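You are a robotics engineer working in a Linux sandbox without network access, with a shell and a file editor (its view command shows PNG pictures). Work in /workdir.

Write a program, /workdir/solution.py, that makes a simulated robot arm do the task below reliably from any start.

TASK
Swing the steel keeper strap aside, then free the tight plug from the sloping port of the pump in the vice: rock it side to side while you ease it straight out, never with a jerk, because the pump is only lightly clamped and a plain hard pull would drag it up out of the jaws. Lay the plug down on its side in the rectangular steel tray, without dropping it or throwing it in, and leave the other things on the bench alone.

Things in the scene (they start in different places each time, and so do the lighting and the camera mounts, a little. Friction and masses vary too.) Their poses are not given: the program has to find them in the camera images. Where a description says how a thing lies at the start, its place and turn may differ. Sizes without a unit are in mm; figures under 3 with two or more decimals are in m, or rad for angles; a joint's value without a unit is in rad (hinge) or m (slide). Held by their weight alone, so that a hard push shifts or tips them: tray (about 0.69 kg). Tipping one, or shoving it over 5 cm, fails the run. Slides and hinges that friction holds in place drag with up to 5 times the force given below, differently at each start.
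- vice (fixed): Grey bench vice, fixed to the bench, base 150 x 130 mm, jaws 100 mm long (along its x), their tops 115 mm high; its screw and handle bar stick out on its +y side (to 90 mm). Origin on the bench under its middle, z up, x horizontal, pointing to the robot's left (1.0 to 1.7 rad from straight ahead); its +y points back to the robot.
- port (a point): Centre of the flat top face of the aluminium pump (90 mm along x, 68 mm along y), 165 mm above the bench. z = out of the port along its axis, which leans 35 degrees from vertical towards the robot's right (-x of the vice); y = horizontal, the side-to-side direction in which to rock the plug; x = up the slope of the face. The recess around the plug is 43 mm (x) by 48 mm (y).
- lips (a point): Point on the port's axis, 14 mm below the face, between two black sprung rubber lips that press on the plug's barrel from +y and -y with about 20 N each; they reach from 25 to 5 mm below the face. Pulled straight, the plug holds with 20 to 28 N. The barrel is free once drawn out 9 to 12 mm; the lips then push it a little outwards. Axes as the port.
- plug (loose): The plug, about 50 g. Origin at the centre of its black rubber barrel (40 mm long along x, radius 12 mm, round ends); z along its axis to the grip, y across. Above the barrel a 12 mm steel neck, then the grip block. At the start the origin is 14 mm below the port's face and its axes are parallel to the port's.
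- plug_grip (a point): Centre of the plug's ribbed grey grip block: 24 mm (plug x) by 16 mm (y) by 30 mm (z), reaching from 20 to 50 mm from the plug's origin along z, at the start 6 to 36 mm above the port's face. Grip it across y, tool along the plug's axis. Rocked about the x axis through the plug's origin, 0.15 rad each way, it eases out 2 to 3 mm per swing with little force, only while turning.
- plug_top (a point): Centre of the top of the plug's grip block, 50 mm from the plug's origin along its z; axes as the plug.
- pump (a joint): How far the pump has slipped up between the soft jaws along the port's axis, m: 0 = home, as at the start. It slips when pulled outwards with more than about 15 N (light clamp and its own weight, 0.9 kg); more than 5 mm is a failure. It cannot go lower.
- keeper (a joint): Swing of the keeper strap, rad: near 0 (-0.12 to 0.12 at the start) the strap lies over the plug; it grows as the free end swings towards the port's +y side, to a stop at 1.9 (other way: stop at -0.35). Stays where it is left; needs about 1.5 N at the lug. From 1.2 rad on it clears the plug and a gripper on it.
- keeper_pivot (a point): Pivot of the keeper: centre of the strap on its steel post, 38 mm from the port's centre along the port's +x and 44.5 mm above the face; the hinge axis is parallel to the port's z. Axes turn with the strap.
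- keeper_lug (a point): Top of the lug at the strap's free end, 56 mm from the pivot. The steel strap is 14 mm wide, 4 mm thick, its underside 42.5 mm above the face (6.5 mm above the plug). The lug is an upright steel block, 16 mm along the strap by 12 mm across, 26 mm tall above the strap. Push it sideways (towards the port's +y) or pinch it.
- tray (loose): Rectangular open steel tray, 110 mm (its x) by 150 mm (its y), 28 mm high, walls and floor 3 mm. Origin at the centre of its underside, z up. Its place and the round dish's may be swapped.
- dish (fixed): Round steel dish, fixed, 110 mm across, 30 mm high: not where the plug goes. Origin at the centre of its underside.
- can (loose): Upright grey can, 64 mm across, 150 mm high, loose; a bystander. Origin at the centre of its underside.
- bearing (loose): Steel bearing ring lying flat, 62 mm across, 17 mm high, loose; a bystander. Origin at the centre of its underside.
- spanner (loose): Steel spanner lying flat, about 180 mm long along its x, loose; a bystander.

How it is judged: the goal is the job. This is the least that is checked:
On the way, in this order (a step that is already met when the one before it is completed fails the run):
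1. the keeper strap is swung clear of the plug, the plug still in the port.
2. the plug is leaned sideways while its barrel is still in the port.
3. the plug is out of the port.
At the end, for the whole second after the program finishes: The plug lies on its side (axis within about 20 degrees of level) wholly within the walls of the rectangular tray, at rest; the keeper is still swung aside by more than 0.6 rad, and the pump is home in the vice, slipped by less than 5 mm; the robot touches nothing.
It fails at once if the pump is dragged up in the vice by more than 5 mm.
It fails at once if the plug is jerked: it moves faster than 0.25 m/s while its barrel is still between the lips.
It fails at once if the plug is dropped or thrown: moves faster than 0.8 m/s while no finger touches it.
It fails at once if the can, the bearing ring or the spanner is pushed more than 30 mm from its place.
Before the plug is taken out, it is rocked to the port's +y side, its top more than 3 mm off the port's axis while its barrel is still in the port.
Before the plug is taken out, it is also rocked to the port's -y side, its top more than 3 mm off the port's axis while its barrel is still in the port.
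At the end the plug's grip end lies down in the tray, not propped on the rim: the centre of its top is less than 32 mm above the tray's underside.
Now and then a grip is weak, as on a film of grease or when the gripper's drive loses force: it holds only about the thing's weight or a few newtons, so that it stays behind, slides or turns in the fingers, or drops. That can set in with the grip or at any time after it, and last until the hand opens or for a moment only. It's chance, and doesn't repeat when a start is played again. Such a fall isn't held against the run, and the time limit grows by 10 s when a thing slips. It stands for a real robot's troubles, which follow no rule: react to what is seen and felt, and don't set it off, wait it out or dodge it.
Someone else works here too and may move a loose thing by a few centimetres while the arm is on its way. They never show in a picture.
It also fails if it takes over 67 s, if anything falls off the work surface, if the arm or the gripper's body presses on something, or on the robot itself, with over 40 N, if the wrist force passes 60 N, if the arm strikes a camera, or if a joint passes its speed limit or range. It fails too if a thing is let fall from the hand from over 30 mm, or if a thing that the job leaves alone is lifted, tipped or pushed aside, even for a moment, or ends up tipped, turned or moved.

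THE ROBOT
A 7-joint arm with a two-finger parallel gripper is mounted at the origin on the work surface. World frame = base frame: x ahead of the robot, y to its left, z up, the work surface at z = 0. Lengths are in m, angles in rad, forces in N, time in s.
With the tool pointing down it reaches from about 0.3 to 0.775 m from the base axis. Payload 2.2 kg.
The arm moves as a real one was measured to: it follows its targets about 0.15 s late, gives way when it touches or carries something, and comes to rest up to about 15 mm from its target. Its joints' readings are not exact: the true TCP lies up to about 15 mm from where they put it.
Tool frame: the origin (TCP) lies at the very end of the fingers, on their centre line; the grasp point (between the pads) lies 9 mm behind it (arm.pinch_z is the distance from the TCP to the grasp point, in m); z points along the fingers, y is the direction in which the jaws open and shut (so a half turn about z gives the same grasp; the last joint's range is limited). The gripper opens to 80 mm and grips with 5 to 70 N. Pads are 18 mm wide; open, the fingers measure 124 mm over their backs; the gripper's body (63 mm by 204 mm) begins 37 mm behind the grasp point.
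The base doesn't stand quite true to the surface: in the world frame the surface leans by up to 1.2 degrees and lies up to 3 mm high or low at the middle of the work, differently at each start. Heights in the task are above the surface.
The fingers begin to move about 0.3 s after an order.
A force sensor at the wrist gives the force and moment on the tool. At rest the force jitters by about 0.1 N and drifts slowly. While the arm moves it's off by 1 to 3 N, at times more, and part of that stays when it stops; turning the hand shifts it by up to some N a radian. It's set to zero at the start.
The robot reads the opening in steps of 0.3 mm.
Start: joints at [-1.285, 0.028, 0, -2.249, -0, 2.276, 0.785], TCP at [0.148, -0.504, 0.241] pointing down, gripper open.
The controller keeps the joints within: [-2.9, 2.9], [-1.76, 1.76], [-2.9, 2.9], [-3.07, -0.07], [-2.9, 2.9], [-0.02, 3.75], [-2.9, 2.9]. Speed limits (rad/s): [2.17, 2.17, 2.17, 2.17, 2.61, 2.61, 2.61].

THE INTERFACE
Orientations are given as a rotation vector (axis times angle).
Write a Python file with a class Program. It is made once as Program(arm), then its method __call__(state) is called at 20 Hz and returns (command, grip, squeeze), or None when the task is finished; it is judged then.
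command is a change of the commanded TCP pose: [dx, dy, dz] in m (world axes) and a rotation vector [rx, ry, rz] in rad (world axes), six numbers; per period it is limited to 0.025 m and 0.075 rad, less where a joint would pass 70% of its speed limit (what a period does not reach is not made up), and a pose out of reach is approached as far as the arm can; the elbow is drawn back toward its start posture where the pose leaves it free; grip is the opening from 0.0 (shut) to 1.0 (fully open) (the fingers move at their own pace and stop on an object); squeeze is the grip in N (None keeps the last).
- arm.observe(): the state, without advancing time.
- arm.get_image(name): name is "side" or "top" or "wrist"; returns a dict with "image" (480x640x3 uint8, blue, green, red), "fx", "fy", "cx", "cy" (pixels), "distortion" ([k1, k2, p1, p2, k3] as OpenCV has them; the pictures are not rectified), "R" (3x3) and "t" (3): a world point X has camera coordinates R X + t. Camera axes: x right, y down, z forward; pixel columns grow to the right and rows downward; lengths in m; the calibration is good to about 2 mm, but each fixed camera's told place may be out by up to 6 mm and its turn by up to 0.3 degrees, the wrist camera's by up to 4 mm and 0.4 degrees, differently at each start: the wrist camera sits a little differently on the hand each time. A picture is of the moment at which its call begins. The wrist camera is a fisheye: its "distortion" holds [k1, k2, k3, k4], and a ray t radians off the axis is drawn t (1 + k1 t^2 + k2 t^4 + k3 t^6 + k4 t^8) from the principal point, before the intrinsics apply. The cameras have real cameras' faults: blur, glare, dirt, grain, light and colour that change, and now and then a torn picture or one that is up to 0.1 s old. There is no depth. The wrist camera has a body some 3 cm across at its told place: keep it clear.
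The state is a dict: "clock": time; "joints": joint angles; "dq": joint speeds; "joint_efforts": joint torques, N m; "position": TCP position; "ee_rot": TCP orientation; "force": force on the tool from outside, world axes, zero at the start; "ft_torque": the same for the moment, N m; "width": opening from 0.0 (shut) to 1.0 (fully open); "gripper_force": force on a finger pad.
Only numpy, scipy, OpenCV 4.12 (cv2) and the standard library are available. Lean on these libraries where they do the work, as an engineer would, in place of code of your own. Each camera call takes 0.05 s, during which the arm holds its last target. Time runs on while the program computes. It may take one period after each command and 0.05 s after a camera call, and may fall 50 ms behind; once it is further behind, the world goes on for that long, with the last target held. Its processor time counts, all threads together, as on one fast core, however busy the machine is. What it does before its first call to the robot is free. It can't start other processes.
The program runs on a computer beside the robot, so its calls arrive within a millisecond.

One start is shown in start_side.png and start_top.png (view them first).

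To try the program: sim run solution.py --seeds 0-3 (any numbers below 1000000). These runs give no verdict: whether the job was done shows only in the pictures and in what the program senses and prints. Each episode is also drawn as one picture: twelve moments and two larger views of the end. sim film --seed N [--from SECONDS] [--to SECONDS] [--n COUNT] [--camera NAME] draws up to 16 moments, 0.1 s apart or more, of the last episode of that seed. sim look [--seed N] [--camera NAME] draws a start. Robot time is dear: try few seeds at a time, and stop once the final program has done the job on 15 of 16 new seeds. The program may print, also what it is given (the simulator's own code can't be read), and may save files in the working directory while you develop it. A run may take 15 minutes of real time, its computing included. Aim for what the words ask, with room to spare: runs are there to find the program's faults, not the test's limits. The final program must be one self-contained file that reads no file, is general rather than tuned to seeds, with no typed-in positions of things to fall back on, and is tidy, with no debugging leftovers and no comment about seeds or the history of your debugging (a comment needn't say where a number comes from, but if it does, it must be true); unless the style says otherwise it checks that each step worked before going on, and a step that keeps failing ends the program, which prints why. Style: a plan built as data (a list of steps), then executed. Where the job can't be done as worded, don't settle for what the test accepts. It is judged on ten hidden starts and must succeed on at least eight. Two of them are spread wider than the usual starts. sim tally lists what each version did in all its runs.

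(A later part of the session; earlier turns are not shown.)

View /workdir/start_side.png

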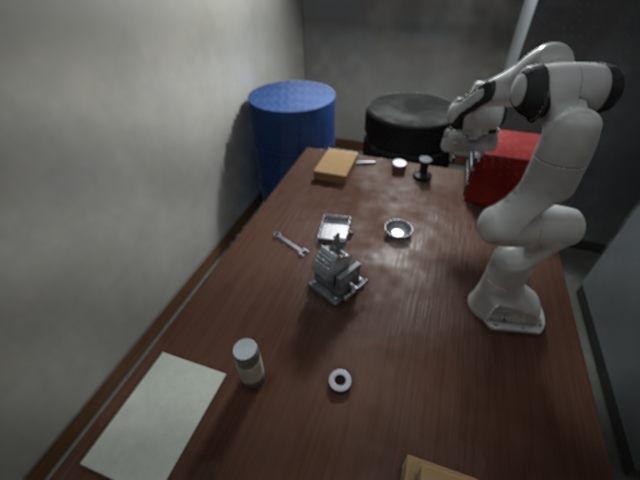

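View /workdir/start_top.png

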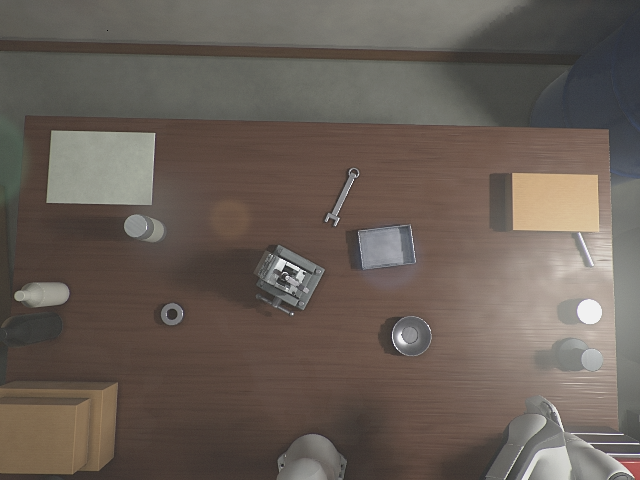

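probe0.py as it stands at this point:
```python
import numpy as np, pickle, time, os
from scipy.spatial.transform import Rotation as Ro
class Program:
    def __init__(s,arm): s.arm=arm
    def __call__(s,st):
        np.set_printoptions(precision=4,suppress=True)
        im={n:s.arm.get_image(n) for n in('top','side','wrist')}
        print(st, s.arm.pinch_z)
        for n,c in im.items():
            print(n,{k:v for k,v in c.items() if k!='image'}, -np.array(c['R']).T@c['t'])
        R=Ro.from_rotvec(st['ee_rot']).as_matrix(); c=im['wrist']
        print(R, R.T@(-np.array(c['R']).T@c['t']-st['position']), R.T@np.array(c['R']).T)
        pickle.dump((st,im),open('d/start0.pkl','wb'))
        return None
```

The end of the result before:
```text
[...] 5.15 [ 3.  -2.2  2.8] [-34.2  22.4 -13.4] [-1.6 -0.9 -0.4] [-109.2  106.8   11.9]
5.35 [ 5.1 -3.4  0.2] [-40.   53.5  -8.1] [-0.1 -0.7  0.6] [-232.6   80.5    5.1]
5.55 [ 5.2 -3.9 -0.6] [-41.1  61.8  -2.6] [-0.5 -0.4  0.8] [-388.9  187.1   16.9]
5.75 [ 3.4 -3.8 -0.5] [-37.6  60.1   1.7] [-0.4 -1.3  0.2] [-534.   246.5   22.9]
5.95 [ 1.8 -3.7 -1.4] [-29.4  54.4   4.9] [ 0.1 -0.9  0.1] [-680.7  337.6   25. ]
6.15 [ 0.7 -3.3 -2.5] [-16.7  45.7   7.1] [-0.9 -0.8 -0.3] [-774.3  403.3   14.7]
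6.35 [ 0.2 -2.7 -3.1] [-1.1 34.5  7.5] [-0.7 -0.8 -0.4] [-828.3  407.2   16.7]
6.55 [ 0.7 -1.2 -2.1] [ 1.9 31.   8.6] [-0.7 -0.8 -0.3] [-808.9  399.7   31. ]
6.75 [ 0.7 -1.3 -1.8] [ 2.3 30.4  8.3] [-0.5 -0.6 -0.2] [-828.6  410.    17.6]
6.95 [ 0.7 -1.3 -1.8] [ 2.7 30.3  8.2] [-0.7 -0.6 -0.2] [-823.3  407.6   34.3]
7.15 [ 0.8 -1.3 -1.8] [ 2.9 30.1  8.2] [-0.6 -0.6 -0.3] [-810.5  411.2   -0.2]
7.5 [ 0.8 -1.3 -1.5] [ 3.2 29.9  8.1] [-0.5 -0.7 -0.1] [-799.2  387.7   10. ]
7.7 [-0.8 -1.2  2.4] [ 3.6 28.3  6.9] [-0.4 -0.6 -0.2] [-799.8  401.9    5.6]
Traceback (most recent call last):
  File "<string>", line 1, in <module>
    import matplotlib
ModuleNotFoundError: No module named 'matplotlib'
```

```bash
cd /workdir; cat > vision.py <<'E'
"""Free the plug from the pump in the vice and lay it down in the tray.

Things are found by fitting the edges of simple solid models to the pictures.
The job itself is the list PLAN at the end of the file.
"""
from collections import deque, namedtuple

import cv2
import numpy as np
from scipy.ndimage import map_coordinates
from scipy.spatial.transform import Rotation

cv2.setNumThreads(1)

MM = 0.001
X, Y, Z = np.eye(3)


# ------------------------------------------------------------------ geometry

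def turn(rotvec):
    return Rotation.from_rotvec(rotvec).as_matrix()


def rotvec_of(matrix):
    return Rotation.from_matrix(matrix).as_rotvec()


def unit(v):
    return v / (np.linalg.norm(v, axis=-1, keepdims=True) + 1e-12)


def capped(v, limit):
    return v * min(1.0, limit / (np.linalg.norm(v) + 1e-12))


class Pose:
    """A rigid frame; `a @ b` chains frames and `a(points)` maps points out of it."""

    def __init__(self, p=(0, 0, 0), R=np.eye(3)):
        self.p, self.R = np.array(p, float), np.array(R, float)

    def __call__(self, points):
        return np.asarray(points) @ self.R.T + self.p

    def __matmul__(self, other):
        return Pose(self(other.p), self.R @ other.R)

    def inverse(self):
        return Pose(-self.R.T @ self.p, self.R.T)

    def moved(self, step):
        """Shifted by step[:3] and turned in place by step[3:], in the parent's axes."""
        return Pose(self.p + step[:3], turn(step[3:]) @ self.R)

    def shifted(self, shift):
        return Pose(self.p + shift, self.R)

    def step_to(self, other):
        return np.r_[other.p - self.p, rotvec_of(other.R @ self.R.T)]

    @property
    def yaw(self):
        return np.arctan2(self.R[1, 0], self.R[0, 0])


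def at_mm(x=0.0, y=0.0, z=0.0, R=np.eye(3)):
    return Pose(np.array([x, y, z]) * MM, R)


# -------------------------------------------------------------- solid models

class Prism:
    """A convex prism (sizes in mm) with points sampled along its edges."""

    def __init__(self, outline, heights, frame, weight, rounded=False):
        outline = np.array(outline, float)
        n = len(outline)
        low, high = (frame(np.c_[outline, np.full(n, z)] * MM) for z in heights)
        up = frame.R[:, 2]
        sides = unit(np.cross(np.roll(low, -1, 0) - low, up))
        self.normals = np.vstack([sides, up, -up])
        self.offsets = np.sum(self.normals * np.vstack([low, high[0], low[0]]), 1)
        edges = []
        for i in range(n):
            j = (i + 1) % n
            edges += [(high[i], high[j], sides[i], up, False),
                      (low[i], low[j], sides[i], -up, False),
                      (low[j], high[j], sides[i], sides[j], rounded)]
        rows = []
        for a, b, face1, face2, smooth in edges:
            count = max(1, round(np.linalg.norm(b - a) / (3.5 * MM)))
            rows += [np.r_[a + (b - a) * (k + 0.5) / count, unit(b - a), face1, face2, smooth, weight]
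                     for k in range(count)]
        self.samples = np.array(rows)

    def hides(self, points, eye):
        outside = points @ self.normals.T - self.offsets + 0.05 * MM
        rate = (eye - points) @ self.normals.T + 1e-12
        crossing = -outside / rate
        enter = np.where(rate < 0, crossing, 0).max(1)
        leave = np.where(rate > 0, crossing, 1).min(1)
        return enter < leave

    def touches(self, points):
        return np.all(points @ self.normals.T - self.offsets < 0.01 * MM, 1)


def box(xs, ys, zs, frame=Pose(), weight=1.0):
    (x0, x1), (y0, y1) = sorted(xs), sorted(ys)
    return Prism([(x0, y0), (x1, y0), (x1, y1), (x0, y1)], zs, frame, weight)


def rod(radius, zs, frame, weight=1.0):
    angles = np.arange(12) * np.pi / 6
    return Prism(radius * np.c_[np.cos(angles), np.sin(angles)], zs, frame, weight, rounded=True)


class Model:
    """A union of prisms; seams where two of them meet flush are not edges."""

    def __init__(self, solids):
        self.solids = solids
        samples = np.vstack([s.samples for s in solids])
        points, across = samples[:, :3], 0.3 * MM * (samples[:, 6:9] - samples[:, 9:12])
        outwards = 0.3 * MM * (samples[:, 6:9] + samples[:, 9:12])
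        left, right, ahead = (np.any([s.touches(points + d) for s in solids], 0)
                              for d in (across, -across, outwards))
        seam = ((left ^ right) & ~ahead) | (left & right & ahead)
        self.samples = samples[~seam & (samples[:, 13] > 0)]

    def edges(self, pose, camera):
        """Points, tangents (model axes) and weights of the edges that the camera sees."""
        eye = pose.inverse()(camera.pose.p)
        s = self.samples
        front1, front2 = (np.sum((eye - s[:, :3]) * s[:, k:k + 3], 1) > 0 for k in (6, 9))
        s = s[np.where(s[:, 12] > 0, front1 ^ front2, front1 | front2)]
        for solid in self.solids:
            s = s[~solid.hides(s[:, :3], eye)]
        s = s[camera.sees(pose(s[:, :3]))]
        return s[:, :3], s[:, 3:6], s[:, 13]


PORT = at_mm(z=165, R=turn(-np.radians(35) * Y))     # in the vice's frame


def keeper_frame(angle):
    """The keeper in the port's frame, on the face under the pivot; the strap runs along -x."""
    return at_mm(x=38, R=turn(-angle * Z))


def keeper_solids(angle, weight=1.0):
    frame = PORT @ keeper_frame(angle)
    return [box((-64, 0), (-7, 7), (42.5, 46.5), frame, weight),
            box((-64, -48), (-6, 6), (46.5, 72.5), frame, weight)]


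def vice_solids():
    pivot = PORT @ keeper_frame(0)
    solids = [box((-75, 75), (-65, 65), (0, 18), weight=0.6),
              box((-50, 50), (-58, 58), (18, 50), weight=0.3),
              rod(8, (58, 90), at_mm(z=52, R=turn(-np.pi / 2 * X)), 0.6),
              rod(4, (-54, 54), at_mm(y=86, z=52, R=turn(np.pi / 2 * Y)), 0.6),
              box((-45, 45), (-34, 34), (-70, -30), PORT, 0.3),
              box((45, 52), (-31, 31), (-66, -14), PORT, 0.0),
              rod(22, (45, 58), PORT @ at_mm(z=-42, R=turn(-np.pi / 2 * Y)), 0.0),
              box((-12, 12), (-8, 8), (6, 36), PORT, 0.5),
              rod(5, (0, 42.5), pivot, 0.3), rod(10, (42.5, 47), pivot, 0.5), rod(6, (47, 58), pivot, 0.5)]
    for s in (-1, 1):
        solids += [box((-50, 50), (s * 40, s * 58), (50, 115)),
                   box((-50, 50), (s * 34.5, s * 39.5), (65, 115), weight=0.5),
                   box((s * 21.5, s * 45), (-34, 34), (-30, 0), PORT, 1.5),
                   box((-21.5, 21.5), (s * 24, s * 34), (-30, 0), PORT, 1.5),
                   rod(7, (18, 25), at_mm(-60, s * 50), 0.6)]
    return solids


def tray_solids():
    solids = [box((-55, 55), (-75, 75), (0, 3), weight=0.5)]
    for s in (-1, 1):
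        solids += [box((s * 52, s * 55), (-75, 75), (3, 28)), box((-52, 52), (s * 72, s * 75), (3, 28))]
    return solids


VICE_SOLIDS = vice_solids()
VICE_SHUT = Model(VICE_SOLIDS + keeper_solids(0.0, 0.3))
TRAY = Model(tray_solids())


# ------------------------------------------------------------------ pictures

class View:
    """One or more pictures from one standing camera, with its calibration."""

    def __init__(self, shots, tool=None):
        shot = shots[-1]
        self.tool = tool                                   # given for the wrist camera only
        self.pose = Pose(shot["t"], shot["R"]).inverse()
        self.focal = np.array([shot["fx"], shot["fy"]])
        self.centre = np.array([shot["cx"], shot["cy"]])
        self.K = np.array([[shot["fx"], 0, shot["cx"]], [0, shot["fy"], shot["cy"]], [0, 0, 1]])
        self.distortion = np.array(shot["distortion"], float)
        images = [s["image"] for s in shots]
        if len(images) == 3:                               # the median drops a torn picture
            a, b, c = images
            images = [np.maximum(np.minimum(a, b), np.minimum(np.maximum(a, b), c))]
        self.image = images[-1].astype(np.float32)
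        smooth = cv2.GaussianBlur(self.image, (0, 0), 0.9)
        gx, gy = (cv2.Sobel(smooth, cv2.CV_32F, dx, 1 - dx, scale=1 / 8) for dx in (1, 0))
        mean = np.full((1, 3), 1 / 3)
        self.tensor = [cv2.transform(product, mean) for product in (gx * gx, gx * gy, gy * gy)]
        self.noise = max(1.0, float(np.median((self.tensor[0] + self.tensor[2])[::4, ::4])) ** 0.5)

    def project(self, points):
        local = self.pose.inverse()(points).reshape(-1, 1, 3)
        project = cv2.projectPoints if self.tool is None else cv2.fisheye.projectPoints
        if not len(local):
            return np.zeros((0, 2))
        return project(local, np.zeros(3), np.zeros(3), self.K, self.distortion)[0].reshape(-1, 2)

    def sees(self, points):
        """Whether points are in the picture and, for the wrist camera, not behind the hand."""
        pixels = self.project(points)
        seen = np.all((pixels > 4) & (pixels < (635, 475)), 1)
        seen &= (points - self.pose.p) @ self.pose.R[:, 2] > 0.02
        if self.tool is not None:
            rays = (points - self.pose.p) @ self.tool.R
            seen &= -rays[:, 0] < 1.2 * rays[:, 2]
        return seen

    def outline(self, pose, points, tangents):
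        """Pixels and unit normals of model edges."""
        pixels = self.project(pose(points))
        along = unit(self.project(pose(points + MM * tangents)) - pixels)
        return pixels, along[:, ::-1] * (1, -1)

    def orientation(self, blur):
        """Edge direction as (cos 2a, sin 2a), fading where the contrast is no more than grain."""
        xx, xy, yy = self.tensor
        field = cv2.merge([xx - yy, 2 * xy]) / (xx + yy + (3 * self.noise) ** 2)[..., None]
        return cv2.GaussianBlur(field, (0, 0), blur)

    def contrast(self, pixels, normals, offsets):
        """Strength of well-aligned edges at the offsets along each normal."""
        spots = (pixels[:, None] + offsets[:, None] * normals[:, None]).astype(np.float32)
        xx, xy, yy = (cv2.remap(t, spots, None, cv2.INTER_LINEAR) for t in self.tensor)
        nx, ny = normals[:, :1], normals[:, 1:]
        across = np.maximum(xx * nx * nx + 2 * xy * nx * ny + yy * ny * ny, 0)
        return np.sqrt(across) * (across / (xx + yy + 1e-6)) ** 2


Match = namedtuple("Match", "score pose")


def slide(view, field, edges, pose, reach, stride):
    """Slide the model's outline over the picture; return the best score and pixel shift."""
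    points, tangents, weights = edges
    if len(points) < 10:
        return 0.0, np.zeros(2)
    pixels, normals = view.outline(pose, points, tangents)
    wanted = np.c_[normals[:, 0] ** 2 - normals[:, 1] ** 2, 2 * normals[:, 0] * normals[:, 1]]
    wanted = (wanted * weights[:, None] / weights.sum()).astype(np.float32)
    u, v = np.clip(np.rint(pixels).astype(int), 0, (639, 479)).T
    windows = np.lib.stride_tricks.sliding_window_view(field, (2 * reach + 1,) * 2, (0, 1))
    scores = np.tensordot(wanted, windows[..., ::stride, ::stride][v, u], 2)
    row, column = np.unravel_index(scores.argmax(), scores.shape)
    return scores[row, column], np.array([column, row]) * stride - reach


def search(view, model, guesses, yaws, reach, blur, keep=3, thin=2):
    """Best matches of the model near the guessed poses, turned by `yaws` and slid along the bench."""
    field = cv2.copyMakeBorder(view.orientation(blur), *[reach] * 4, cv2.BORDER_CONSTANT)
    matches = []
    for guess in guesses:
        edges = [a[::thin] for a in model.edges(guess, view)]
        if len(edges[0]) < 10:
            continue
        poses = [Pose(guess.p, turn(yaw * Z) @ guess.R) for yaw in yaws]
        score, shift, pose = max(((*slide(view, field, edges, p, reach, 2), p) for p in poses),
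                                 key=lambda m: m[0])
        middle = pose(edges[0].mean(0))
        here, dx, dy = view.project(middle + 0.01 * np.array([0 * X, X, Y]))
        along_bench = 0.01 * np.linalg.solve(np.c_[dx - here, dy - here], shift)
        matches.append(Match(score, pose.shifted(np.r_[along_bench, 0])))
    return sorted(matches, key=lambda m: -m.score)[:keep]


def agreement(view, model, pose):
    """The share of the model's visible edges that lie on edges of the picture."""
    points, tangents, weights = model.edges(pose, view)
    if len(points) < 10:
        return 0.0
    strength = view.contrast(*view.outline(pose, points, tangents), np.array([-0.7, 0, 0.7])).max(1)
    return float(np.average(strength ** 2 / (strength ** 2 + (3 * view.noise) ** 2), weights=weights))


def refine(view, model, pose, slack, windows):
    """Pull the model's edges onto the picture's; `slack` is how far each of the six axes may stray."""
    start, slack = pose, np.array(slack)
    for i, window in enumerate(windows):
        if i % 3 == 0:
            points, tangents, weights = model.edges(pose, view)
            if len(points) < 10:
                break
        pixels, normals = view.outline(pose, points, tangents)
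        offsets = np.linspace(-window, window, 25)
        strength = view.contrast(pixels, normals, offsets)
        inner = strength[:, 1:-1]
        peaks = (inner >= strength[:, :-2]) & (inner > strength[:, 2:])
        merit = peaks * inner ** 2 / (inner ** 2 + (5 * view.noise) ** 2)
        merit *= np.exp(-2 * (offsets[1:-1] / window) ** 2)
        gaps, trust = offsets[1:-1][merit.argmax(1)], merit.max(1) * weights
        world = pose(points)
        pull = np.stack([np.sum((view.project(world + 1e-4 * axis) - pixels) * normals, 1) / 1e-4
                         for axis in (X, Y, Z)], 1)
        jacobian = np.c_[pull, np.cross(world - pose.p, pull)]
        step = np.zeros(6)
        for _ in range(3):
            w = 0.1 * trust / (1 + ((gaps - jacobian @ step) / (0.4 * window)) ** 2)
            step = np.linalg.solve((jacobian.T * w) @ jacobian + np.diag(slack ** -2),
                                   (jacobian.T * w) @ gaps + pose.step_to(start) / slack ** 2)
        pose = pose.moved(step)
    return Match(agreement(view, model, pose), pose)


ON_BENCH = (0.02, 0.02, 1e-4, 1e-4, 1e-4, 0.2)
NEARLY_LEVEL = (0.02, 0.02, 0.01, 0.015, 0.015, 0.1)


def find_from_above(view, model, xs, ys, yaw, yaw_spread):
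    """Search a stretch of the bench in the top camera's picture."""
    guesses = [Pose((x, y, 0), turn(yaw * Z)) for x in np.arange(*xs, 0.085) for y in np.arange(*ys, 0.085)]
    yaws = np.arange(-yaw_spread, yaw_spread + 0.01, 0.1)
    matches = search(view, model, guesses, yaws, reach=18, blur=1.2, keep=5)
    return max((refine(view, model, m.pose, ON_BENCH, (3, 3, 2, 2)) for m in matches), key=lambda m: m.score)


def find_near(view, model, guess, reach):
    """Fit the model in a wrist picture, within `reach` pixels of a guess."""
    guesses = [guess.shifted(dz * Z) for dz in (-0.012, 0, 0.012)]
    matches = search(view, model, guesses, (-0.07, 0, 0.07), reach, blur=2.0, keep=2)
    fits = [refine(view, model, m.pose, NEARLY_LEVEL, (7, 6, 5, 4, 4, 3, 3, 2.5, 2.5)) for m in matches]
    return max(fits, key=lambda m: m.score, default=Match(0.0, guess))
E
cat > dbg.py <<'E'
import cv2,numpy as np
def draw(view,items,half=60,k=3,c=None):
    px=[view.project(p(m.edges(p,view)[0])) for m,p in items]
    if c is None: c=(px[0].min(0)+px[0].max(0))/2 if len(px[0]) else np.array([320,240])
    o=np.array(c).astype(int)-half
    im=cv2.warpAffine(view.image.astype('uint8'),np.array([[k,0,-k*o[0]],[0,k,-k*o[1]]],float),(int(2*half*k),)*2,flags=cv2.INTER_CUBIC)
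    for P,col in zip(px,[(0,0,255),(255,0,0),(0,200,0)]):
        for q in P: cv2.circle(im,tuple(np.rint((q-o)*k).astype(int).tolist()),1,col,-1)
    return im
def sheet(I,n,f='m.png'):
    I=I+[I[0]*0]*(-len(I)%n);cv2.imwrite(f,np.vstack([np.hstack(I[i:i+n]) for i in range(0,len(I),n)]))
E
cat > t1.py <<'E'
from vision import *;from dbg import *;import pickle,time
np.set_printoptions(precision=4,suppress=True)
st,im=pickle.load(open('d/start0.pkl','rb'));out=[]
for i in [*range(1,7),*range(9,33),0]:
    s=dict(im['top']);
    if i: s['image']=cv2.imread(f'pics/look_{i}.png')
    t=time.process_time();v=View([s]);a=find_from_above(v,VICE_SHUT,(.33,.76),(-.17,.36),1.35,.6);b=find_from_above(v,TRAY,(.28,.76),(-.5,.11),0,.7)
    print(i,round(time.process_time()-t,2),round(v.noise,1),round(a.score,2),a.pose.p,round(a.pose.yaw,2),round(b.score,2),b.pose.p,round(b.pose.yaw,2))
    out+=[draw(v,[(VICE_SHUT,a.pose)],48,2),draw(v,[(TRAY,b.pose)],48,2)]
sheet(out,10)
ims,log=pickle.load(open('d/p1.pkl','rb'));out=[]
for st,c in ims:
    t=time.process_time();v=View([c['wrist']],Pose(st['position'],turn(st['ee_rot'])));m=find_near(v,VICE_SHUT,a.pose,50)
    print(time.process_time()-t,m.score,(m.pose@PORT).p,m.pose.R[:,2],m.pose.yaw);out.append(draw(v,[(VICE_SHUT,m.pose)],110,3))
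sheet(out,3,'m2.png')
E
OMP_NUM_THREADS=1 python3 t1.py
```

View /workdir/m.png

View /workdir/m2.png

```text
1 1.77 1.2 0.77 [ 0.6097  0.204  -0.    ] 1.67 0.93 [ 0.5285 -0.39    0.    ] 0.01
2 1.75 2.3 0.77 [ 0.563  0.09  -0.   ] 1.04 0.83 [ 0.5365 -0.1113  0.    ] -0.2
3 1.75 1.3 0.83 [ 0.4577  0.1088 -0.    ] 1.38 0.93 [ 0.5918 -0.3299 -0.    ] -0.03
4 1.85 1.0 0.87 [ 0.6937  0.1083 -0.    ] 1.04 0.93 [ 0.4144 -0.2422  0.    ] -0.04
5 1.82 1.1 0.87 [ 0.5198  0.1228 -0.    ] 1.2 0.92 [ 0.4351 -0.0586  0.    ] -0.12
6 1.91 2.3 0.8 [ 0.5611  0.229  -0.    ] 1.25 0.88 [ 0.6554 -0.1877  0.    ] 0.16
9 1.87 1.1 0.89 [ 0.613   0.0786 -0.    ] 1.12 0.93 [ 0.4547 -0.0818 -0.    ] -0.1
10 1.93 1.0 0.89 [ 0.531   0.2478 -0.    ] 1.54 0.94 [ 0.5256 -0.4093  0.    ] -0.15
11 1.88 4.7 0.49 [ 0.6548  0.032  -0.    ] 1.56 0.71 [ 0.6514 -0.2776 -0.    ] -0.2
12 1.91 1.3 0.8 [0.5669 0.0218 0.    ] 1.06 0.94 [ 0.5362 -0.343   0.    ] -0.11
13 1.89 1.2 0.77 [ 0.4896  0.0261 -0.    ] 1.03 0.83 [ 0.4971  0.0185 -0.    ] -0.56
14 1.88 1.5 0.88 [ 0.6072  0.2901 -0.    ] 1.11 0.94 [ 0.6583 -0.2745 -0.    ] 0.0
15 1.93 2.3 0.74 [ 0.6056  0.0552 -0.    ] 1.19 0.88 [ 0.4289 -0.2413  0.    ] 0.16
16 1.98 1.4 0.76 [ 0.7075  0.0789 -0.    ] 1.59 0.94 [ 0.6703 -0.2488  0.    ] -0.26
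17 2.02 1.2 0.9 [ 0.525   0.1118 -0.    ] 1.01 0.94 [ 0.4207 -0.1568  0.    ] 0.15
18 2.09 3.0 0.74 [ 0.4592  0.2121 -0.    ] 1.25 0.8 [ 0.3963 -0.2692  0.    ] 0.11
19 2.13 1.1 0.87 [ 0.5359  0.1116 -0.    ] 1.24 0.94 [ 0.5935 -0.3552  0.    ] 0.02
20 2.2 1.5 0.82 [ 0.651   0.0927 -0.    ] 1.04 0.91 [ 0.5687 -0.3284  0.    ] 0.09
21 2.14 1.0 0.88 [ 0.5424  0.2248 -0.    ] 1.04 0.94 [ 0.5219 -0.0424  0.    ] -0.02
22 2.12 1.5 0.83 [ 0.5657  0.1795 -0.    ] 1.37 0.93 [ 0.5353 -0.2177 -0.    ] -0.12
23 2.08 1.0 0.88 [0.5829 0.1288 0.    ] 1.07 0.97 [ 0.5061 -0.1117  0.    ] 0.1
24 2.08 1.2 0.87 [0.6225 0.1334 0.    ] 1.45 0.94 [ 0.6646 -0.2854  0.    ] -0.21
25 2.05 1.0 0.84 [ 0.5281  0.0605 -0.    ] 1.05 0.94 [ 0.674  -0.2592  0.    ] -0.11
26 2.08 1.0 0.91 [ 0.491   0.1527 -0.    ] 1.33 0.96 [ 0.5423 -0.4048  0.    ] -0.08
27 2.11 2.4 0.76 [ 0.5938 -0.0418 -0.    ] 1.28 0.81 [ 0.4079 -0.2155 -0.    ] 0.22
28 2.08 1.1 0.86 [ 0.6011  0.1762 -0.    ] 1.48 0.94 [ 0.6501 -0.2147 -0.    ] -0.11
29 2.1 1.1 0.84 [ 0.4889  0.178  -0.    ] 1.21 0.95 [ 0.6171 -0.2683  0.    ] -0.19
30 2.15 1.0 0.87 [ 0.5392  0.0679 -0.    ] 1.01 0.95 [ 0.5397 -0.1543  0.    ] 0.13
31 2.13 1.0 0.91 [ 0.5096  0.2177 -0.    ] 1.22 0.96 [ 0.5555 -0.2826  0.    ] 0.08
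32 2.02 1.1 0.88 [ 0.4649  0.0613 -0.    ] 1.44 0.95 [ 0.6032 -0.3306  0.    ] 0.09
0 2.08 1.0 0.86 [0.5721 0.0651 0.    ] 1.01 0.93 [ 0.5885 -0.3506  0.    ] -0.23
0.19095033600000022 0.8325525916949863 [0.569  0.0498 0.1719] [0.0015 0.0097 1.    ] 0.9860137710030167
0.2272769619999977 0.7943664130231691 [0.5674 0.0553 0.1689] [ 0.0093 -0.0072  0.9999] 1.0000002471489222
0.2145585780000019 0.8101795132383378 [0.568  0.0559 0.1703] [ 0.0094 -0.0115  0.9999] 1.0076742917900825
0.21261509799999345 0.8078719893832105 [0.568  0.0559 0.1708] [ 0.0111 -0.0059  0.9999] 1.0004661586733523
0.1935457159999956 0.8167790392064336 [0.5681 0.0561 0.1707] [ 0.0058 -0.0043  1.    ] 1.0008792887826699
0.20435963099999555 0.8062386493532677 [0.5695 0.0567 0.1695] [ 0.0061 -0.0066  1.    ] 1.004378013421488
```

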